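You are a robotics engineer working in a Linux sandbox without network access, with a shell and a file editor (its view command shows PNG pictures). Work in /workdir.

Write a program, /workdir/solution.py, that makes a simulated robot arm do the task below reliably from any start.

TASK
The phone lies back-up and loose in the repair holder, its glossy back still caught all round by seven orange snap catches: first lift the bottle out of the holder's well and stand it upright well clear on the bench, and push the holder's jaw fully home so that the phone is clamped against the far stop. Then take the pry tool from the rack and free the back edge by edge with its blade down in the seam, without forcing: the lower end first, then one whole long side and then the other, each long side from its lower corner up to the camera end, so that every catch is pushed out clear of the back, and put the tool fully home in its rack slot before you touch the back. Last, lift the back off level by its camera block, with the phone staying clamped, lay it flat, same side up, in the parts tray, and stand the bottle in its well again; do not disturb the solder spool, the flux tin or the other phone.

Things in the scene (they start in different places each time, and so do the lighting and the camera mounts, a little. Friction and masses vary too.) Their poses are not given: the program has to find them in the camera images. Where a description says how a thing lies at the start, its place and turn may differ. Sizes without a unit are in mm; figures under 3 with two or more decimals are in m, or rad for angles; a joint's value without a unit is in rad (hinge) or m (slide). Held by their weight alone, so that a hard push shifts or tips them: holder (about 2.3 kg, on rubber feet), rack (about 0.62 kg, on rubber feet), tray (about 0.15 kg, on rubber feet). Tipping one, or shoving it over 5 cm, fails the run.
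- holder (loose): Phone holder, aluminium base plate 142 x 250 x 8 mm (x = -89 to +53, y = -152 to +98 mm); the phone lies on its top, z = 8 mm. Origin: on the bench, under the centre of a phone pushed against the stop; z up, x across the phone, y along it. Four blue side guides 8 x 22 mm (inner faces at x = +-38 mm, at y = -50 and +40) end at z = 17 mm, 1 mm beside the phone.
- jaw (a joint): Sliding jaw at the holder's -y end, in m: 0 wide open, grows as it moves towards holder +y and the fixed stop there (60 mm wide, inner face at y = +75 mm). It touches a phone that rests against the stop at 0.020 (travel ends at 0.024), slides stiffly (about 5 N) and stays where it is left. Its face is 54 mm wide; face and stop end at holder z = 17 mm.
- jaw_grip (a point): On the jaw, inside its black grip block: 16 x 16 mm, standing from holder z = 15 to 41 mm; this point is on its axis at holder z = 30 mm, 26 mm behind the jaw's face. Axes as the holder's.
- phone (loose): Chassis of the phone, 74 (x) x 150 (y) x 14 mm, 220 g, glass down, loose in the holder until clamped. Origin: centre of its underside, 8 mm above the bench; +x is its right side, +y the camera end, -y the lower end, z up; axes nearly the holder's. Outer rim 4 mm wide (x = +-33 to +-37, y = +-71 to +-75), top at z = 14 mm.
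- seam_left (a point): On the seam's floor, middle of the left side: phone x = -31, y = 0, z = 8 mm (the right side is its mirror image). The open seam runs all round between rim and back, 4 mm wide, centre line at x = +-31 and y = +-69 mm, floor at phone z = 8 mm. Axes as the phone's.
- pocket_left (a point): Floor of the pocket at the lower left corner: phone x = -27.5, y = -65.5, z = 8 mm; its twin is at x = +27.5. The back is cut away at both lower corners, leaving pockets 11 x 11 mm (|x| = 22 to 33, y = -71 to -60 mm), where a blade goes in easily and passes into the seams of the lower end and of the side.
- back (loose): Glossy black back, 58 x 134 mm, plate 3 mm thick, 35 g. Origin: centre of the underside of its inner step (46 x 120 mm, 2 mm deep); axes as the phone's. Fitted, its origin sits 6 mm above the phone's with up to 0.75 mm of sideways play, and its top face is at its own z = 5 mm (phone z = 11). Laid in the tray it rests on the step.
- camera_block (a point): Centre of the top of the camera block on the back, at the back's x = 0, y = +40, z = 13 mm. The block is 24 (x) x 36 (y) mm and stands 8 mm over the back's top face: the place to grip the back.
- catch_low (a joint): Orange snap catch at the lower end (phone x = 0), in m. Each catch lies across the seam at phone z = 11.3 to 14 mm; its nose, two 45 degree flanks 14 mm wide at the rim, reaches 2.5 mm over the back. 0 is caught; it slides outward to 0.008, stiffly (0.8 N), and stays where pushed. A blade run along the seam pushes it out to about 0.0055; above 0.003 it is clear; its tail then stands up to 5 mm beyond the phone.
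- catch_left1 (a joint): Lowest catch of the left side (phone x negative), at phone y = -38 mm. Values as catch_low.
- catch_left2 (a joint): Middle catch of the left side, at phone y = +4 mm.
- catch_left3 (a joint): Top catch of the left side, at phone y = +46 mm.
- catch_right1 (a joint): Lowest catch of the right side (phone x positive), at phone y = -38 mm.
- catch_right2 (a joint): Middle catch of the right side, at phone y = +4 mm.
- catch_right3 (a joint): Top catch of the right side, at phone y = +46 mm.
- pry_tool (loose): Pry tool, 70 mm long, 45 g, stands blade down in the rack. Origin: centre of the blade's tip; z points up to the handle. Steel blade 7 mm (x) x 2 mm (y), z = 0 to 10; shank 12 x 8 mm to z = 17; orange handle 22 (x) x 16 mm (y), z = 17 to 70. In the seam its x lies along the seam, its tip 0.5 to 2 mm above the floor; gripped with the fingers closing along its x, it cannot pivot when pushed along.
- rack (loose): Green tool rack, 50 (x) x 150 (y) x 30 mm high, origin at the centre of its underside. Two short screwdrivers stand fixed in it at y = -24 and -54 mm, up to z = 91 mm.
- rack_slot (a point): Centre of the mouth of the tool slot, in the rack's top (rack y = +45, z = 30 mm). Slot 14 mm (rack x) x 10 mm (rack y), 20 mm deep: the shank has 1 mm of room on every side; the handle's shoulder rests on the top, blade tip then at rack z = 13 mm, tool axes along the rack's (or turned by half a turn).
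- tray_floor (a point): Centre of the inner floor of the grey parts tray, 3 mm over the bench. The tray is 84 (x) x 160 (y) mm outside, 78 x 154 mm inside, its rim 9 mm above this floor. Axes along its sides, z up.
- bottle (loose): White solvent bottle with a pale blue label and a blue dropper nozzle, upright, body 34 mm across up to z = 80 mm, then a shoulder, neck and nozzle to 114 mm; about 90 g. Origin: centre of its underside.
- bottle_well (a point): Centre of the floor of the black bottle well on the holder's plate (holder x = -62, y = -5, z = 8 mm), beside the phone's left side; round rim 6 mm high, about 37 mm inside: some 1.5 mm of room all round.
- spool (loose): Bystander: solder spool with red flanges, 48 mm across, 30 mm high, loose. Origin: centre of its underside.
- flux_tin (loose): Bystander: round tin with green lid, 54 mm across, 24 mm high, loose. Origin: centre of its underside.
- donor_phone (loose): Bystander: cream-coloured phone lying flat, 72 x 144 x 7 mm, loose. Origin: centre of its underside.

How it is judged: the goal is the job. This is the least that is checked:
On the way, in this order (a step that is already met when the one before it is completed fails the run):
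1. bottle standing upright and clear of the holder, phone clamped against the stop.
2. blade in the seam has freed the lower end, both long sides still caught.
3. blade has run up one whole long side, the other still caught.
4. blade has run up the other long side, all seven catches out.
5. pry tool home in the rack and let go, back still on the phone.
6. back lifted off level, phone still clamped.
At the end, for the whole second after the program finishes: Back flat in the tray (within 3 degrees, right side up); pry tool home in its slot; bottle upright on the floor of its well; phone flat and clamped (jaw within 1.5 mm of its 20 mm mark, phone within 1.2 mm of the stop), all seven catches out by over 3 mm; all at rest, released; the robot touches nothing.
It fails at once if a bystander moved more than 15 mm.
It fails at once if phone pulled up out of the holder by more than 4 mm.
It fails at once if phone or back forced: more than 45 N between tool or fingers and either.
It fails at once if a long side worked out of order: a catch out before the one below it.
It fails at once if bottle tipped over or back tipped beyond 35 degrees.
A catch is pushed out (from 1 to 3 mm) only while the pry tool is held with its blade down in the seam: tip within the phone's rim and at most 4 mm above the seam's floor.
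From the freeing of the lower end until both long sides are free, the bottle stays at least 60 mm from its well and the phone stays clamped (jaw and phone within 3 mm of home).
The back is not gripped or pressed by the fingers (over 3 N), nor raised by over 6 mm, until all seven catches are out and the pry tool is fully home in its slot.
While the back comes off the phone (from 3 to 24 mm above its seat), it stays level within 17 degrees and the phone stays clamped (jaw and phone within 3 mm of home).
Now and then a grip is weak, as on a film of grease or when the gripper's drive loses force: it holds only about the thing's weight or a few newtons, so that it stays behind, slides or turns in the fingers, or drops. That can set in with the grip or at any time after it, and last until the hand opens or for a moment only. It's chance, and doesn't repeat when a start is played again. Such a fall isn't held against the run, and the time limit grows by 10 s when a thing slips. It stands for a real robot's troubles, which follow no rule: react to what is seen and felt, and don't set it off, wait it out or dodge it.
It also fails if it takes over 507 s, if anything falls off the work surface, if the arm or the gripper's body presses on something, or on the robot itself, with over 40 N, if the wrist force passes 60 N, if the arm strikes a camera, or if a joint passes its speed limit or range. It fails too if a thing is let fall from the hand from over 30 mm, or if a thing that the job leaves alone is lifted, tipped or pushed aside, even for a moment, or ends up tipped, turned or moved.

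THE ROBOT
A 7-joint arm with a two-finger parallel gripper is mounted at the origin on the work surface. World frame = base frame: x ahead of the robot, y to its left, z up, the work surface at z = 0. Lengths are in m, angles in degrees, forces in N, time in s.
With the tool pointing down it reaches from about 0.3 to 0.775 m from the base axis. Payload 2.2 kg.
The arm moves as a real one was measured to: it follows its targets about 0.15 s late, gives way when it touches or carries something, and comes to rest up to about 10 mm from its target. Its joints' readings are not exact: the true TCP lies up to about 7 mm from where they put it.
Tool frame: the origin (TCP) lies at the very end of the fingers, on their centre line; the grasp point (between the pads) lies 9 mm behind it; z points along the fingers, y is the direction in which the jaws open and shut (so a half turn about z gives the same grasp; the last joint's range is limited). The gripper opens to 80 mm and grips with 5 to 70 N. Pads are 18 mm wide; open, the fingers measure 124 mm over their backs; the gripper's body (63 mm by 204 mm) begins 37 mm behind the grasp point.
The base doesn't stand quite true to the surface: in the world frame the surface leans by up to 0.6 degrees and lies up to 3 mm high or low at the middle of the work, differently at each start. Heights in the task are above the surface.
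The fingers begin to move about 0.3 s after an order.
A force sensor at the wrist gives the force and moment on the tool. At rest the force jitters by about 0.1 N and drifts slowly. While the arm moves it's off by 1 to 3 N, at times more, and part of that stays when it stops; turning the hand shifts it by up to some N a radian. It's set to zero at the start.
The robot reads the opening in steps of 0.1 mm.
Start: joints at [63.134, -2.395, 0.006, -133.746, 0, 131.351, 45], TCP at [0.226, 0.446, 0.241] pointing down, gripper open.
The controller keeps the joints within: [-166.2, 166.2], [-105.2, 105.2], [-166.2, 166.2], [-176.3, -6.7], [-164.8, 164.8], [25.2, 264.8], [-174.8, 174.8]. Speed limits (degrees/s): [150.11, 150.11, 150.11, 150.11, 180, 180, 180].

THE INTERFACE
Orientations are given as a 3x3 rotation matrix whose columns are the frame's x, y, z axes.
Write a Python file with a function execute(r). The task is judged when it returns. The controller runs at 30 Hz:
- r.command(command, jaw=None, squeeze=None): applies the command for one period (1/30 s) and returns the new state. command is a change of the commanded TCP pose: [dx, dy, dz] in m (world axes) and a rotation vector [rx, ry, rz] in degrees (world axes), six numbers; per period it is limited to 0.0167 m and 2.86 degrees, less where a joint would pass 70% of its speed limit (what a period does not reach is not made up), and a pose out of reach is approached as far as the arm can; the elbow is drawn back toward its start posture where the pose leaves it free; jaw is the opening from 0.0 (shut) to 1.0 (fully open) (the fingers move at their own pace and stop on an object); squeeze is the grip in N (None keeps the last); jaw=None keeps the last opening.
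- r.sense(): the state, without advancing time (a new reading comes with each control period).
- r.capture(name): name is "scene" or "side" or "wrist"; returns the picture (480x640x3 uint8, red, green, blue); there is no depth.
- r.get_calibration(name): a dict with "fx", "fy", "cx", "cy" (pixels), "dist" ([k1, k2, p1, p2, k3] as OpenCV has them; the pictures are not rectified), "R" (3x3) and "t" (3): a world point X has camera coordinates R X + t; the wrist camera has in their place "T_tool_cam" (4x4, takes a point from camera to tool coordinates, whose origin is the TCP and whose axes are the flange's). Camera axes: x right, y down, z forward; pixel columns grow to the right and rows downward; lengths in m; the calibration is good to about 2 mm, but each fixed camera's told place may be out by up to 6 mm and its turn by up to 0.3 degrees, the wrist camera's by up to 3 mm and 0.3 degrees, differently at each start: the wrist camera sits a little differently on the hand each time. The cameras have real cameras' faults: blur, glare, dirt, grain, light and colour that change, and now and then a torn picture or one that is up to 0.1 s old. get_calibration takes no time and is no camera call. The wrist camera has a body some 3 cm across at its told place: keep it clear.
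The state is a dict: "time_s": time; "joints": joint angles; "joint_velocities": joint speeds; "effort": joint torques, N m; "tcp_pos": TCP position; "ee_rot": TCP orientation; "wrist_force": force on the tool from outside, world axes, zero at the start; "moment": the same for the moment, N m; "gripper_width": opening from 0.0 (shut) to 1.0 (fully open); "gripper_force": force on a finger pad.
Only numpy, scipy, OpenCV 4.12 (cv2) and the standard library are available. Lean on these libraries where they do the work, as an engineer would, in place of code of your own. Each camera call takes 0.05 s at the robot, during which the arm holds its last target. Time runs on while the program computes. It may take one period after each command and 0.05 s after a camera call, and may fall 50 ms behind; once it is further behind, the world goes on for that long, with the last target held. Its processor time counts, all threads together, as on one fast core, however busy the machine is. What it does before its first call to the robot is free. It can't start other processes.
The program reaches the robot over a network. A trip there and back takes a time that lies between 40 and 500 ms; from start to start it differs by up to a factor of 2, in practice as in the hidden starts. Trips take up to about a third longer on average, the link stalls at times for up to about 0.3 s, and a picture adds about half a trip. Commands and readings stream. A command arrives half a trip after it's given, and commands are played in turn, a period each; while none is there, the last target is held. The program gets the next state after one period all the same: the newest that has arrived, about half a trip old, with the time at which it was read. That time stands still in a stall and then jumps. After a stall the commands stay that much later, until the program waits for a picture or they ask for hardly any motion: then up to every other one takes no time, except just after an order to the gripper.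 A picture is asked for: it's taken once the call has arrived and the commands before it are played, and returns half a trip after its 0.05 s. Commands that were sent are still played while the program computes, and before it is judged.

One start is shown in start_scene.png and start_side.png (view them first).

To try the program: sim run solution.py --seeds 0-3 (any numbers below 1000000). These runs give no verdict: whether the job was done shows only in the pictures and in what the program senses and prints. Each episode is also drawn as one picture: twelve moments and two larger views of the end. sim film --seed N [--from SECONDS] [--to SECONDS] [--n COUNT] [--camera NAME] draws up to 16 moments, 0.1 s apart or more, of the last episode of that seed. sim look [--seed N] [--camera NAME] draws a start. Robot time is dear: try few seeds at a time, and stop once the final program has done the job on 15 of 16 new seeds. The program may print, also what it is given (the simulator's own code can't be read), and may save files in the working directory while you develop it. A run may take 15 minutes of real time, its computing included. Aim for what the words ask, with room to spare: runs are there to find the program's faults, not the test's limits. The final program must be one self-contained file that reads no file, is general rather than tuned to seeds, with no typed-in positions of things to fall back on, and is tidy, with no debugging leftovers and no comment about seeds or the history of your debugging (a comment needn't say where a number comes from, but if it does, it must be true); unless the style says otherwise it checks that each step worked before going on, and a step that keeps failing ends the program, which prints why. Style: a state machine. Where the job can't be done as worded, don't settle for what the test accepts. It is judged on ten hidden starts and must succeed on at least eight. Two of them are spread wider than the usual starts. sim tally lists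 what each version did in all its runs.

View /workdir/start_scene.png

View /workdir/start_side.png

```bash
cd /workdir; ls -la; sim --help; sim run --help; sim look --help; sim film --help; nproc; python3 -c "import cv2,scipy,numpy,sys;print(cv2.__version__,scipy.__version__,numpy.__version__,sys.version)"
```

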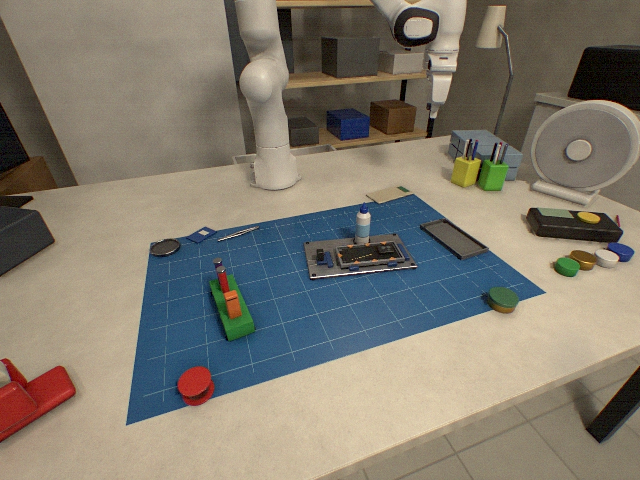

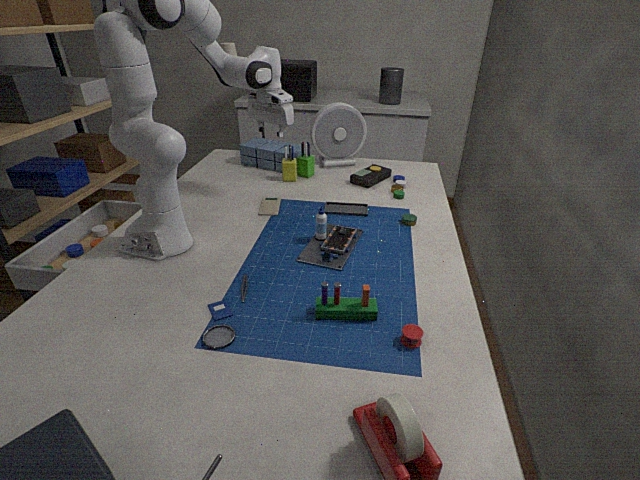

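```text
total 1128
drwxr-xr-x  3 agent agent   4096 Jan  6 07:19 .
drwxr-xr-x 23 root  root    4096 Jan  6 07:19 ..
drwxr-xr-x  2 agent agent   4096 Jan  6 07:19 pics
-rw-r--r--  1 agent agent 544950 Jan  1  1970 start_scene.png
-rw-r--r--  1 agent agent 592331 Jan  1  1970 start_side.png
usage: sim [-h] {run,look,film,tally} ...

positional arguments:
  {run,look,film,tally}

options:
  -h, --help            show this help message and exit
usage: sim run [-h] [--seeds SEEDS] [--film] program

positional arguments:
  program

options:
  -h, --help     show this help message and exit
  --seeds SEEDS
  --film
usage: sim look [-h] [--seed SEED] [--camera CAMERA]

options:
  -h, --help       show this help message and exit
  --seed SEED
  --camera CAMERA
usage: sim film [-h] [--seed SEED] [--from START] [--to STOP] [--n N]
                [--camera CAMERA]

options:
  -h, --help       show this help message and exit
  --seed SEED
  --from START
  --to STOP
  --n N
  --camera CAMERA
4
4.12.0 1.16.1 2.3.5 3.13.15 (main, Aug  5 2026, 12:25:43) [GCC 15.3.0]
```

```bash
cd /workdir; for s in 1 2 3; do sim look --seed $s; done; sim look --seed 1 --camera wrist; ls -la pics; sim tally
```

```text
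picture: /workdir/pics/look_1.png
picture: /workdir/pics/look_2.png
picture: /workdir/pics/look_3.png
picture: /workdir/pics/look_4.png
total 1420
drwxr-xr-x 2 agent agent   4096 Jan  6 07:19 .
drwxr-xr-x 3 agent agent   4096 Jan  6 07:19 ..
-rw-r--r-- 1 agent agent 353100 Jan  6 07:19 look_1.png
-rw-r--r-- 1 agent agent 340889 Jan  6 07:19 look_2.png
-rw-r--r-- 1 agent agent 352404 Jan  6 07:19 look_3.png
-rw-r--r-- 1 agent agent 387243 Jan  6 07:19 look_4.png
no runs yet
```

View /workdir/pics/look_1.png

View /workdir/pics/look_2.png

View /workdir/pics/look_3.png

View /workdir/pics/look_4.png

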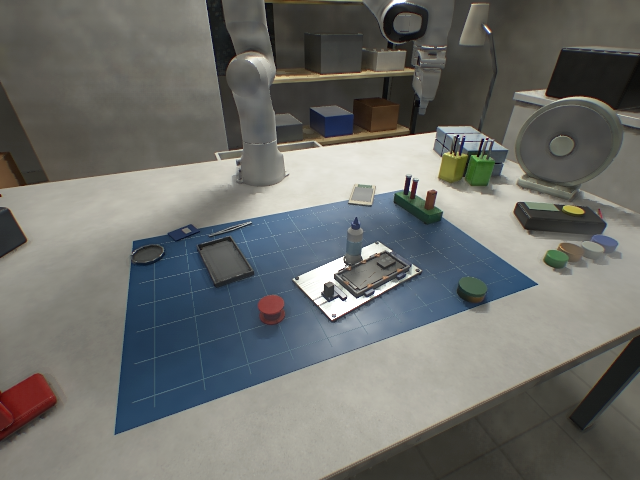

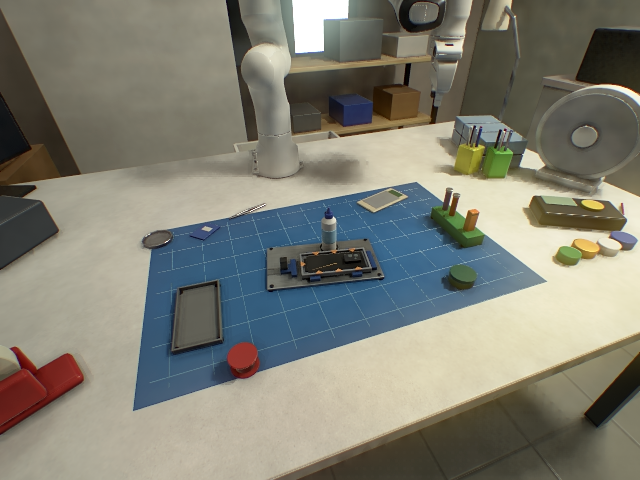

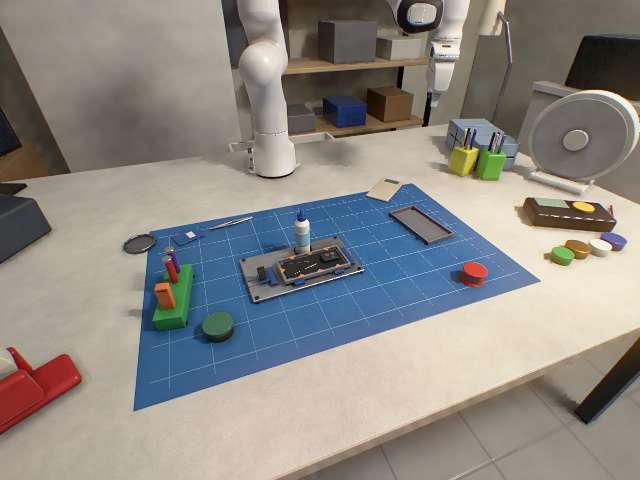

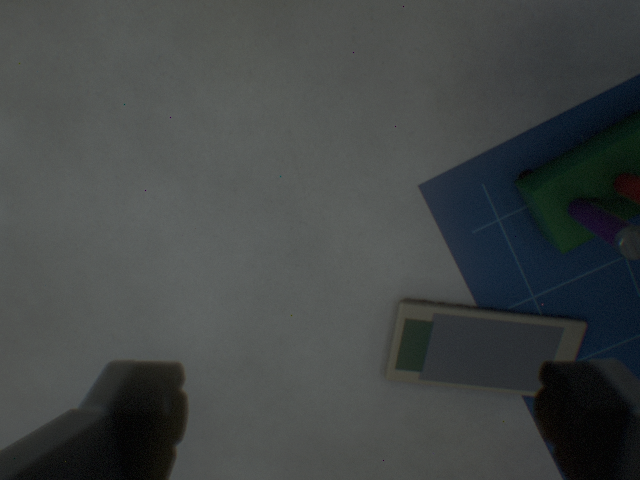

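```bash
mkdir -p /workdir/dev/d && cd /workdir && cat > dev/e1.py <<'E'
import numpy as np, cv2, pickle, time, os
from scipy.spatial.transform import Rotation as Ro
def execute(r):
    np.set_printoptions(precision=4,suppress=True,linewidth=160)
    cal={n:r.get_calibration(n) for n in ('scene','side','wrist')}
    print(cal)
    s=r.sense(); print(s)
    tag=str(int(time.time()*1000)%1000000)
    log=[];shots=[]
    P=[np.array(s['tcp_pos']),np.array(s['ee_rot'])]
    def go(p,R,T):
        p0,R0=P[0].copy(),P[1].copy()
        rv=Ro.from_matrix(R@R0.T).as_rotvec()
        n=int(T*30); last=0
        for i in range(1,n+1):
            u=i/n; u=u*u*(3-2*u)
            d=u-last; last=u
            s=r.command(list((np.array(p)-p0)*d)+list(np.degrees(rv)*d))
            log.append((p0+(np.array(p)-p0)*u,s))
        P[0],P[1]=np.array(p),R
        for i in range(35):
            s=r.command([0]*6); log.append((P[0],s))
        print('err',(s['tcp_pos']-P[0])*1000,np.degrees(Ro.from_matrix(np.array(s['ee_rot'])@R.T).as_rotvec()),s['wrist_force'],s['time_s'],s['joints'])
    def shot(n):
        im=r.capture(n); shots.append((n,im,r.sense()))
    shot('scene');shot('side')
    R0=np.diag([1.,-1,-1])
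    for p in [(0.45,0.25,0.28),(0.45,0,0.28),(0.45,-0.25,0.28),(0.48,0,0.16)]:
        go(p,R0,2); shot('wrist')
    r.command([0]*6,jaw=0.275)
    go((0.48,0,0.16),Ro.from_euler('z',60,degrees=True).as_matrix()@R0,2);shot('wrist');shot('scene');shot('side')
    for k in range(4):
        go(P[0]+[0.001,0,0],P[1],0.2)
    pickle.dump((cal,log,shots),open(f'/workdir/dev/d/e1_{tag}.pkl','wb'))
    print(tag)
E
time sim run dev/e1.py --seeds 1; ls dev/d pics
```

```text
seed 1: ran (28.07 s)
  peaks (forces smoothed over 0.04 s; joint_speed as a share of its limit): {'wrist_N': 0.69, 'joint_speed': 0.24}
  printed:
    {'scene': {'fx': 330.26666666666665, 'fy': 330.26666666666665, 'cx': 319.5, 'cy': 239.5, 'dist': array([-0.0033,  0.0014,  0.    ,  0.    ,  0.    ]), 'R': array([[ 0.3817,  0.9243,  0.0048],
           [ 0.5134, -0.2077, -0.8326],
           [-0.7686,  0.3202, -0.5538]]), 't': array([-0.197 , -0.2168,  1.153 ])}, 'side': {'fx': 392.13, 'fy': 391.63, 'cx': 325.23, 'cy': 247.35, 'dist': array([-0.0497,  0.0605,  0.0004,  0.0007, -0.0203]), 'R': array([[ 0.9939,  0.1051, -0.0323],
           [ 0.0294, -0.537 , -0.843 ],
           [-0.106 ,  0.837 , -0.5369]]), 't': array([-0.4973,  0.0268,  1.2233])}, 'wrist': {'fx': 489.59, 'fy': 489.59, 'cx': 316.41, 'cy': 217.19, 'dist': array([0., 0., 0., 0., 0.]), 'T_tool_cam': array([[-0.0003, -0.9429, -0.3331,  0.0726],
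           [ 1.    , -0.0006,  0.0006, -0.0118],
           [-0.0008, -0.3331,  0.9429, -0.0924],
           [ 0.    ,  0.    ,  0.    ,  1.    ]])}}
    {'time_s': 0.0, 'joints': array([  63.1346,   -2.4446,    0.0061, -133.9137,    0.0005,  131.3363,   44.9993]), 'joint_velocities': array([-0.0703,  0.0007,  0.0989,  0.0729,  0.0468,  0.0472,  0.0601]), 'effort': array([ -0.2109, -26.8335,  -0.2395,  21.3735,   0.4804,   2.4583,   0.0494]), 'tcp_pos': array([0.2254, 0.445 , 0.2404]), 'ee_rot': array([[ 0.4518,  0.8921, -0.001 ],
           [ 0.8921, -0.4518, -0.0021],
           [-0.0023, -0.    , -1.    ]]), 'wrist_force': array([0., 0., 0.]), 'moment': array([ 0.0051, -0.0117,  0.0035]), 'gripper_force': 0.0, 'gripper_width': 1.0006211180124223}
    err [-2.0245  0.3204 -0.6345] [ 0.881  -0.7635  0.6591] [-0.5701  0.2596 -0.2274] 4.1333 [  39.1358   -3.9294   -9.9516 -129.5571   -0.3443  126.7802   73.745 ]
    err [ 3.6707  1.5511 -2.8396] [-0.2685  0.2087 -0.7917] [-0.5156  0.0709  0.1043] 7.9 [  13.1248  -13.3624  -12.5417 -139.6292   -3.8973  126.2961   49.0245]
    err [-2.6277  1.9717  0.1929] [-1.1274 -0.3137 -0.498 ] [-0.4503 -0.1269  0.0937] 11.6583 [ -14.4415   -4.1827  -14.141  -129.5658   -2.3141  126.2982   18.3015]
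    err [-4.8667 -0.4385  1.7164] [-0.1911  0.984   0.7914] [-0.4969 -0.08    0.1797] 15.4333 [  -5.5718    2.9057    5.5283 -141.0821   -0.7949  142.9892   44.7992]
    err [-4.568   0.2223  1.8029] [-0.292   0.9082 -0.7155] [ 0.1655 -0.153  -0.074 ] 19.2083 [  -3.7576    2.9042    3.8224 -141.0786   -0.7969  143.0633  -13.5822]
    err [-5.3417  0.1014  1.8616] [-0.3412  0.8485 -0.6879] [ 0.1258 -0.2446  0.1404] 22.3167 [  -2.7215    2.9046    2.7885 -141.0798   -0.7939  143.1274  -13.609 ]
    err [-5.9545  0.0639  2.1073] [-0.3724  0.7847 -0.6644] [-0.0917  0.057   0.315 ] 23.675 [  -2.1142    2.9043    2.187  -141.0489   -0.7966  143.1611  -13.6241]
    err [-6.2077  0.0252  2.6744] [-0.3898  0.6991 -0.6509] [-0.0606  0.1262  0.1491] 25.0417 [  -1.7409    2.9072    1.8152 -140.958    -0.7955  143.1593  -13.637 ]
    err [-6.2241 -0.0384  2.6198] [-0.3981  0.67   -0.6515] [0.1377 0.145  0.0228] 26.4083 [  -1.5168    3.0445    1.5861 -140.7932   -0.7968  143.1612  -13.6404]
    989982
seed 1 drawn, picture: /workdir/pics/film_1_1.png
1 run
dev/d:
e1_989982.pkl

pics:
film_1_1.png
look_1.png
look_2.png
look_3.png
look_4.png

real	0m29.346s
user	0m0.029s
sys	0m0.007s
```

```bash
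cd /workdir && cat > dev/v1.py <<'E'
import pickle,cv2,numpy as np,sys
cal,log,shots=pickle.load(open('dev/d/e1_989982.pkl','rb'))
ims=[cv2.cvtColor(s[1],cv2.COLOR_RGB2BGR) for s in shots]
cv2.imwrite('dev/a.png',np.vstack([np.hstack(ims[2:5]),np.hstack(ims[5:8])]))
cv2.imwrite('dev/b.png',cv2.resize(ims[5],None,fx=2,fy=2,interpolation=cv2.INTER_CUBIC))
np.set_printoptions(precision=2,suppress=True,linewidth=160)
for i,(p,s) in enumerate(log):
    if i%5==0 and (i<200 or i>440): print(i,round(s['time_s'],3),p*1000,(s['tcp_pos']-p)*1000,s['wrist_force'],round(s['gripper_width']*80,2))
E
python3 dev/v1.py
```

View /workdir/dev/a.png

View /workdir/dev/b.png

View /workdir/pics/film_1_1.png

```text
0 1.017 [225.55 444.83 240.39] [-0.18  0.15 -0.02] [-0.01  0.03  0.06] 80.05
5 1.183 [231.65 439.54 241.47] [-6.26  5.46 -1.11] [-0.05  0.08  0.07] 80.05
10 1.35 [245.24 427.74 243.86] [-19.89  17.27  -3.52] [-0.01 -0.05  0.01] 80.05
15 1.517 [264.77 410.79 247.31] [-39.26  34.14  -6.94] [-0.43  0.15  0.09] 80.05
20 1.675 [288.65 390.06 251.53] [-57.58  51.93 -11.21] [-0.99  0.7  -0.03] 80.05
25 1.842 [315.35 366.88 256.24] [-68.9   66.05 -16.25] [-0.29  0.79  0.75] 80.05
30 2.008 [343.29 342.62 261.17] [-75.26  74.92 -18.96] [-0.12  0.37 -0.45] 80.05
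35 2.183 [370.93 318.64 266.05] [-77.31  76.98 -18.79] [ 0.31  0.78 -0.27] 80.05
40 2.342 [396.69 296.28 270.59] [-77.98  76.63 -18.14] [-0.12  0.81  0.38] 80.05
45 2.517 [419.02 276.89 274.53] [-72.03  68.88 -17.69] [-0.32  0.26  0.96] 80.05
50 2.683 [436.35 261.85 277.59] [-63.62  58.96 -16.29] [-0.07 -0.63  0.25] 80.05
55 2.842 [447.14 252.48 279.49] [-52.37  47.17 -12.19] [ 0.04 -0.22  0.04] 80.05
60 3.017 [450. 250. 280.] [-33.84  27.39  -5.58] [-0.16 -0.39 -0.07] 80.05
65 3.183 [450. 250. 280.] [-17.53  11.58  -1.45] [-0.38 -0.4   0.05] 80.05
70 3.342 [450. 250. 280.] [-6.68  2.86 -0.49] [-0.68 -0.23 -0.34] 80.05
75 3.517 [450. 250. 280.] [-1.81 -0.27 -0.71] [-0.48  0.09 -0.06] 80.05
80 3.683 [450. 250. 280.] [-2.08  0.56 -0.77] [-0.49  0.28 -0.32] 80.05
85 3.85 [450. 250. 280.] [-2.22  0.69 -0.71] [-0.47  0.38 -0.35] 80.05
90 4.008 [450. 250. 280.] [-2.07  0.35 -0.71] [-0.6   0.35 -0.23] 80.05
95 4.775 [450.   249.79 280.  ] [-1.96  0.3  -0.52] [-0.71  0.3  -0.12] 80.05
100 4.917 [450. 243. 280.] [-1.96  7.1  -0.48] [-0.62  0.26 -0.25] 80.05
105 5.108 [450.   227.87 280.  ] [-1.98 22.22 -0.52] [-0.66  0.17 -0.08] 80.05
110 5.258 [450.   206.15 280.  ] [-1.89 43.73 -0.53] [-0.85  0.61 -0.21] 80.05
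115 5.433 [450.   179.56 280.  ] [-0.2  65.56 -0.84] [-0.75  0.36 -0.32] 80.05
120 5.608 [450.   149.85 280.  ] [ 3.98 81.92 -3.07] [-0.58  0.97 -0.14] 80.05
125 5.767 [450.   118.75 280.  ] [ 6.49 94.68 -5.49] [-0.5   0.73 -0.39] 80.05
130 5.933 [450.  88. 280.] [ 7.37 99.86 -4.95] [-0.49  0.51 -0.21] 80.05
135 6.092 [450.    59.33 280.  ] [ 7.2  99.02 -4.12] [-0.44  0.53  0.09] 80.05
140 6.275 [450.    34.48 280.  ] [ 6.44 88.83 -3.74] [-0.62  0.14  0.22] 80.05
145 6.442 [450.    15.19 280.  ] [ 5.85 76.93 -3.62] [-0.18  0.25  0.03] 80.05
150 6.608 [450.     3.19 280.  ] [ 5.34 59.9  -3.47] [-0.84 -0.02 -0.48] 80.05
155 6.767 [450.   0. 280.] [ 4.87 39.16 -3.3 ] [-0.68 -0.39  0.28] 80.05
160 6.933 [450.   0. 280.] [ 4.45 19.53 -3.22] [-1.07 -0.1   0.05] 80.05
165 7.108 [450.   0. 280.] [ 4.25  6.56 -3.23] [-0.85  0.25  0.2 ] 80.05
170 7.275 [450.   0. 280.] [ 4.18  1.97 -3.31] [-0.6  -0.43 -0.08] 80.05
175 7.433 [450.   0. 280.] [ 4.06  2.67 -3.21] [-0.66  0.17  0.17] 80.05
180 7.583 [450.   0. 280.] [ 3.93  2.78 -3.04] [-0.79  0.12  0.07] 80.05
185 7.767 [450.   0. 280.] [ 3.78  1.89 -2.94] [-0.5  0.   0.3] 80.05
190 8.533 [450.    -0.21 280.  ] [ 3.33  0.61 -2.5 ] [-0.59  0.11  0.15] 80.05
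195 8.692 [450.  -7. 280.] [ 3.3   7.34 -2.54] [-0.64  0.11  0.17] 80.05
445 18.25 [480.   0. 160.] [-4.64  0.4   1.79] [ 0.27 -0.04  0.33] 22.06
450 18.408 [480.   0. 160.] [-4.62  0.37  1.78] [ 0.29 -0.18  0.04] 22.06
455 18.575 [480.   0. 160.] [-4.58  0.22  1.8 ] [-0.02  0.   -0.16] 22.06
460 18.742 [480.   0. 160.] [-4.59  0.17  1.81] [ 0.08 -0.06  0.01] 22.06
465 18.917 [480.   0. 160.] [-4.59  0.27  1.79] [ 0.12 -0.19 -0.02] 22.06
470 19.083 [480.   0. 160.] [-4.6   0.25  1.79] [ 0.15 -0.17  0.02] 22.06
475 20.983 [480.07   0.   160.  ] [-4.69  0.16  1.74] [ 0.09 -0.2   0.05] 22.06
480 21.142 [481.   0. 160.] [-5.59  0.17  1.76] [ 0.11 -0.28  0.02] 22.06
485 21.317 [481.   0. 160.] [-5.59  0.15  1.78] [ 0.05 -0.3   0.12] 22.06
490 21.475 [481.   0. 160.] [-5.55  0.15  1.79] [ 0.13 -0.12  0.09] 22.06
495 21.642 [481.   0. 160.] [-5.36  0.14  1.86] [ 0.19 -0.08  0.2 ] 22.06
500 21.808 [481.   0. 160.] [-5.4   0.14  1.83] [ 0.19 -0.27  0.14] 22.06
505 21.983 [481.   0. 160.] [-5.35  0.15  1.86] [ 0.11 -0.09  0.09] 22.06
510 22.15 [481.   0. 160.] [-5.36  0.11  1.85] [ 0.08 -0.16  0.16] 22.06
515 22.317 [481.   0. 160.] [-5.34  0.1   1.86] [ 0.13 -0.24  0.14] 22.06
520 22.467 [481.93   0.   160.  ] [-6.29  0.14  1.84] [ 0.07 -0.15  0.17] 22.06
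525 22.65 [482.   0. 160.] [-6.36  0.11  1.83] [ 0.05 -0.21  0.08] 22.06
530 22.817 [482.   0. 160.] [-6.36  0.08  1.84] [ 0.15 -0.22  0.18] 22.06
535 22.975 [482.   0. 160.] [-6.13  0.08  1.97] [ 0.15 -0.08  0.15] 22.06
540 23.125 [482.   0. 160.] [-5.96  0.09  2.1 ] [-0.02  0.06  0.29] 22.06
545 23.308 [482.   0. 160.] [-5.97  0.06  2.09] [ 0.03 -0.04  0.17] 22.06
550 23.483 [482.   0. 160.] [-5.97  0.07  2.08] [0.02 0.05 0.31] 22.06
555 23.642 [482.   0. 160.] [-5.99  0.03  2.09] [-0.02  0.06  0.29] 22.06
560 23.8 [482.74   0.   160.  ] [-6.69  0.05  2.12] [0.02 0.12 0.26] 22.06
565 23.958 [483.   0. 160.] [-6.97  0.03  2.09] [0.13 0.06 0.17] 22.06
570 24.15 [483.   0. 160.] [-6.98  0.04  2.09] [0.08 0.06 0.19] 22.06
575 24.308 [483.   0. 160.] [-6.63  0.07  2.36] [0.1  0.01 0.18] 22.06
580 24.475 [483.   0. 160.] [-6.23  0.03  2.67] [-0.04  0.06  0.11] 22.06
585 24.65 [483.   0. 160.] [-6.24  0.04  2.66] [-0.07  0.22  0.06] 22.06
590 24.817 [483.   0. 160.] [-6.21  0.03  2.68] [-0.07  0.16  0.14] 22.06
595 24.975 [483.   0. 160.] [-6.24  0.02  2.65] [-0.08  0.14  0.  ] 22.06
600 25.15 [483.5   0.  160. ] [-6.73  0.02  2.67] [-0.06  0.09  0.1 ] 22.06
605 25.308 [484.   0. 160.] [-7.22  0.04  2.66] [0.1  0.09 0.04] 22.06
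610 25.467 [484.   0. 160.] [-7.23 -0.01  2.65] [-0.08  0.12  0.1 ] 22.06
615 25.65 [484.   0. 160.] [-6.98  0.01  2.78] [-0.05  0.15  0.01] 22.06
620 25.817 [484.   0. 160.] [-6.36  0.03  2.79] [0.04 0.22 0.09] 22.06
625 25.975 [484.   0. 160.] [-6.28 -0.02  2.6 ] [ 0.12  0.27 -0.06] 22.06
630 26.15 [484.   0. 160.] [-6.25  0.02  2.61] [0.11 0.2  0.02] 22.06
635 26.308 [484.   0. 160.] [-6.24 -0.    2.64] [0.09 0.13 0.07] 22.06
```

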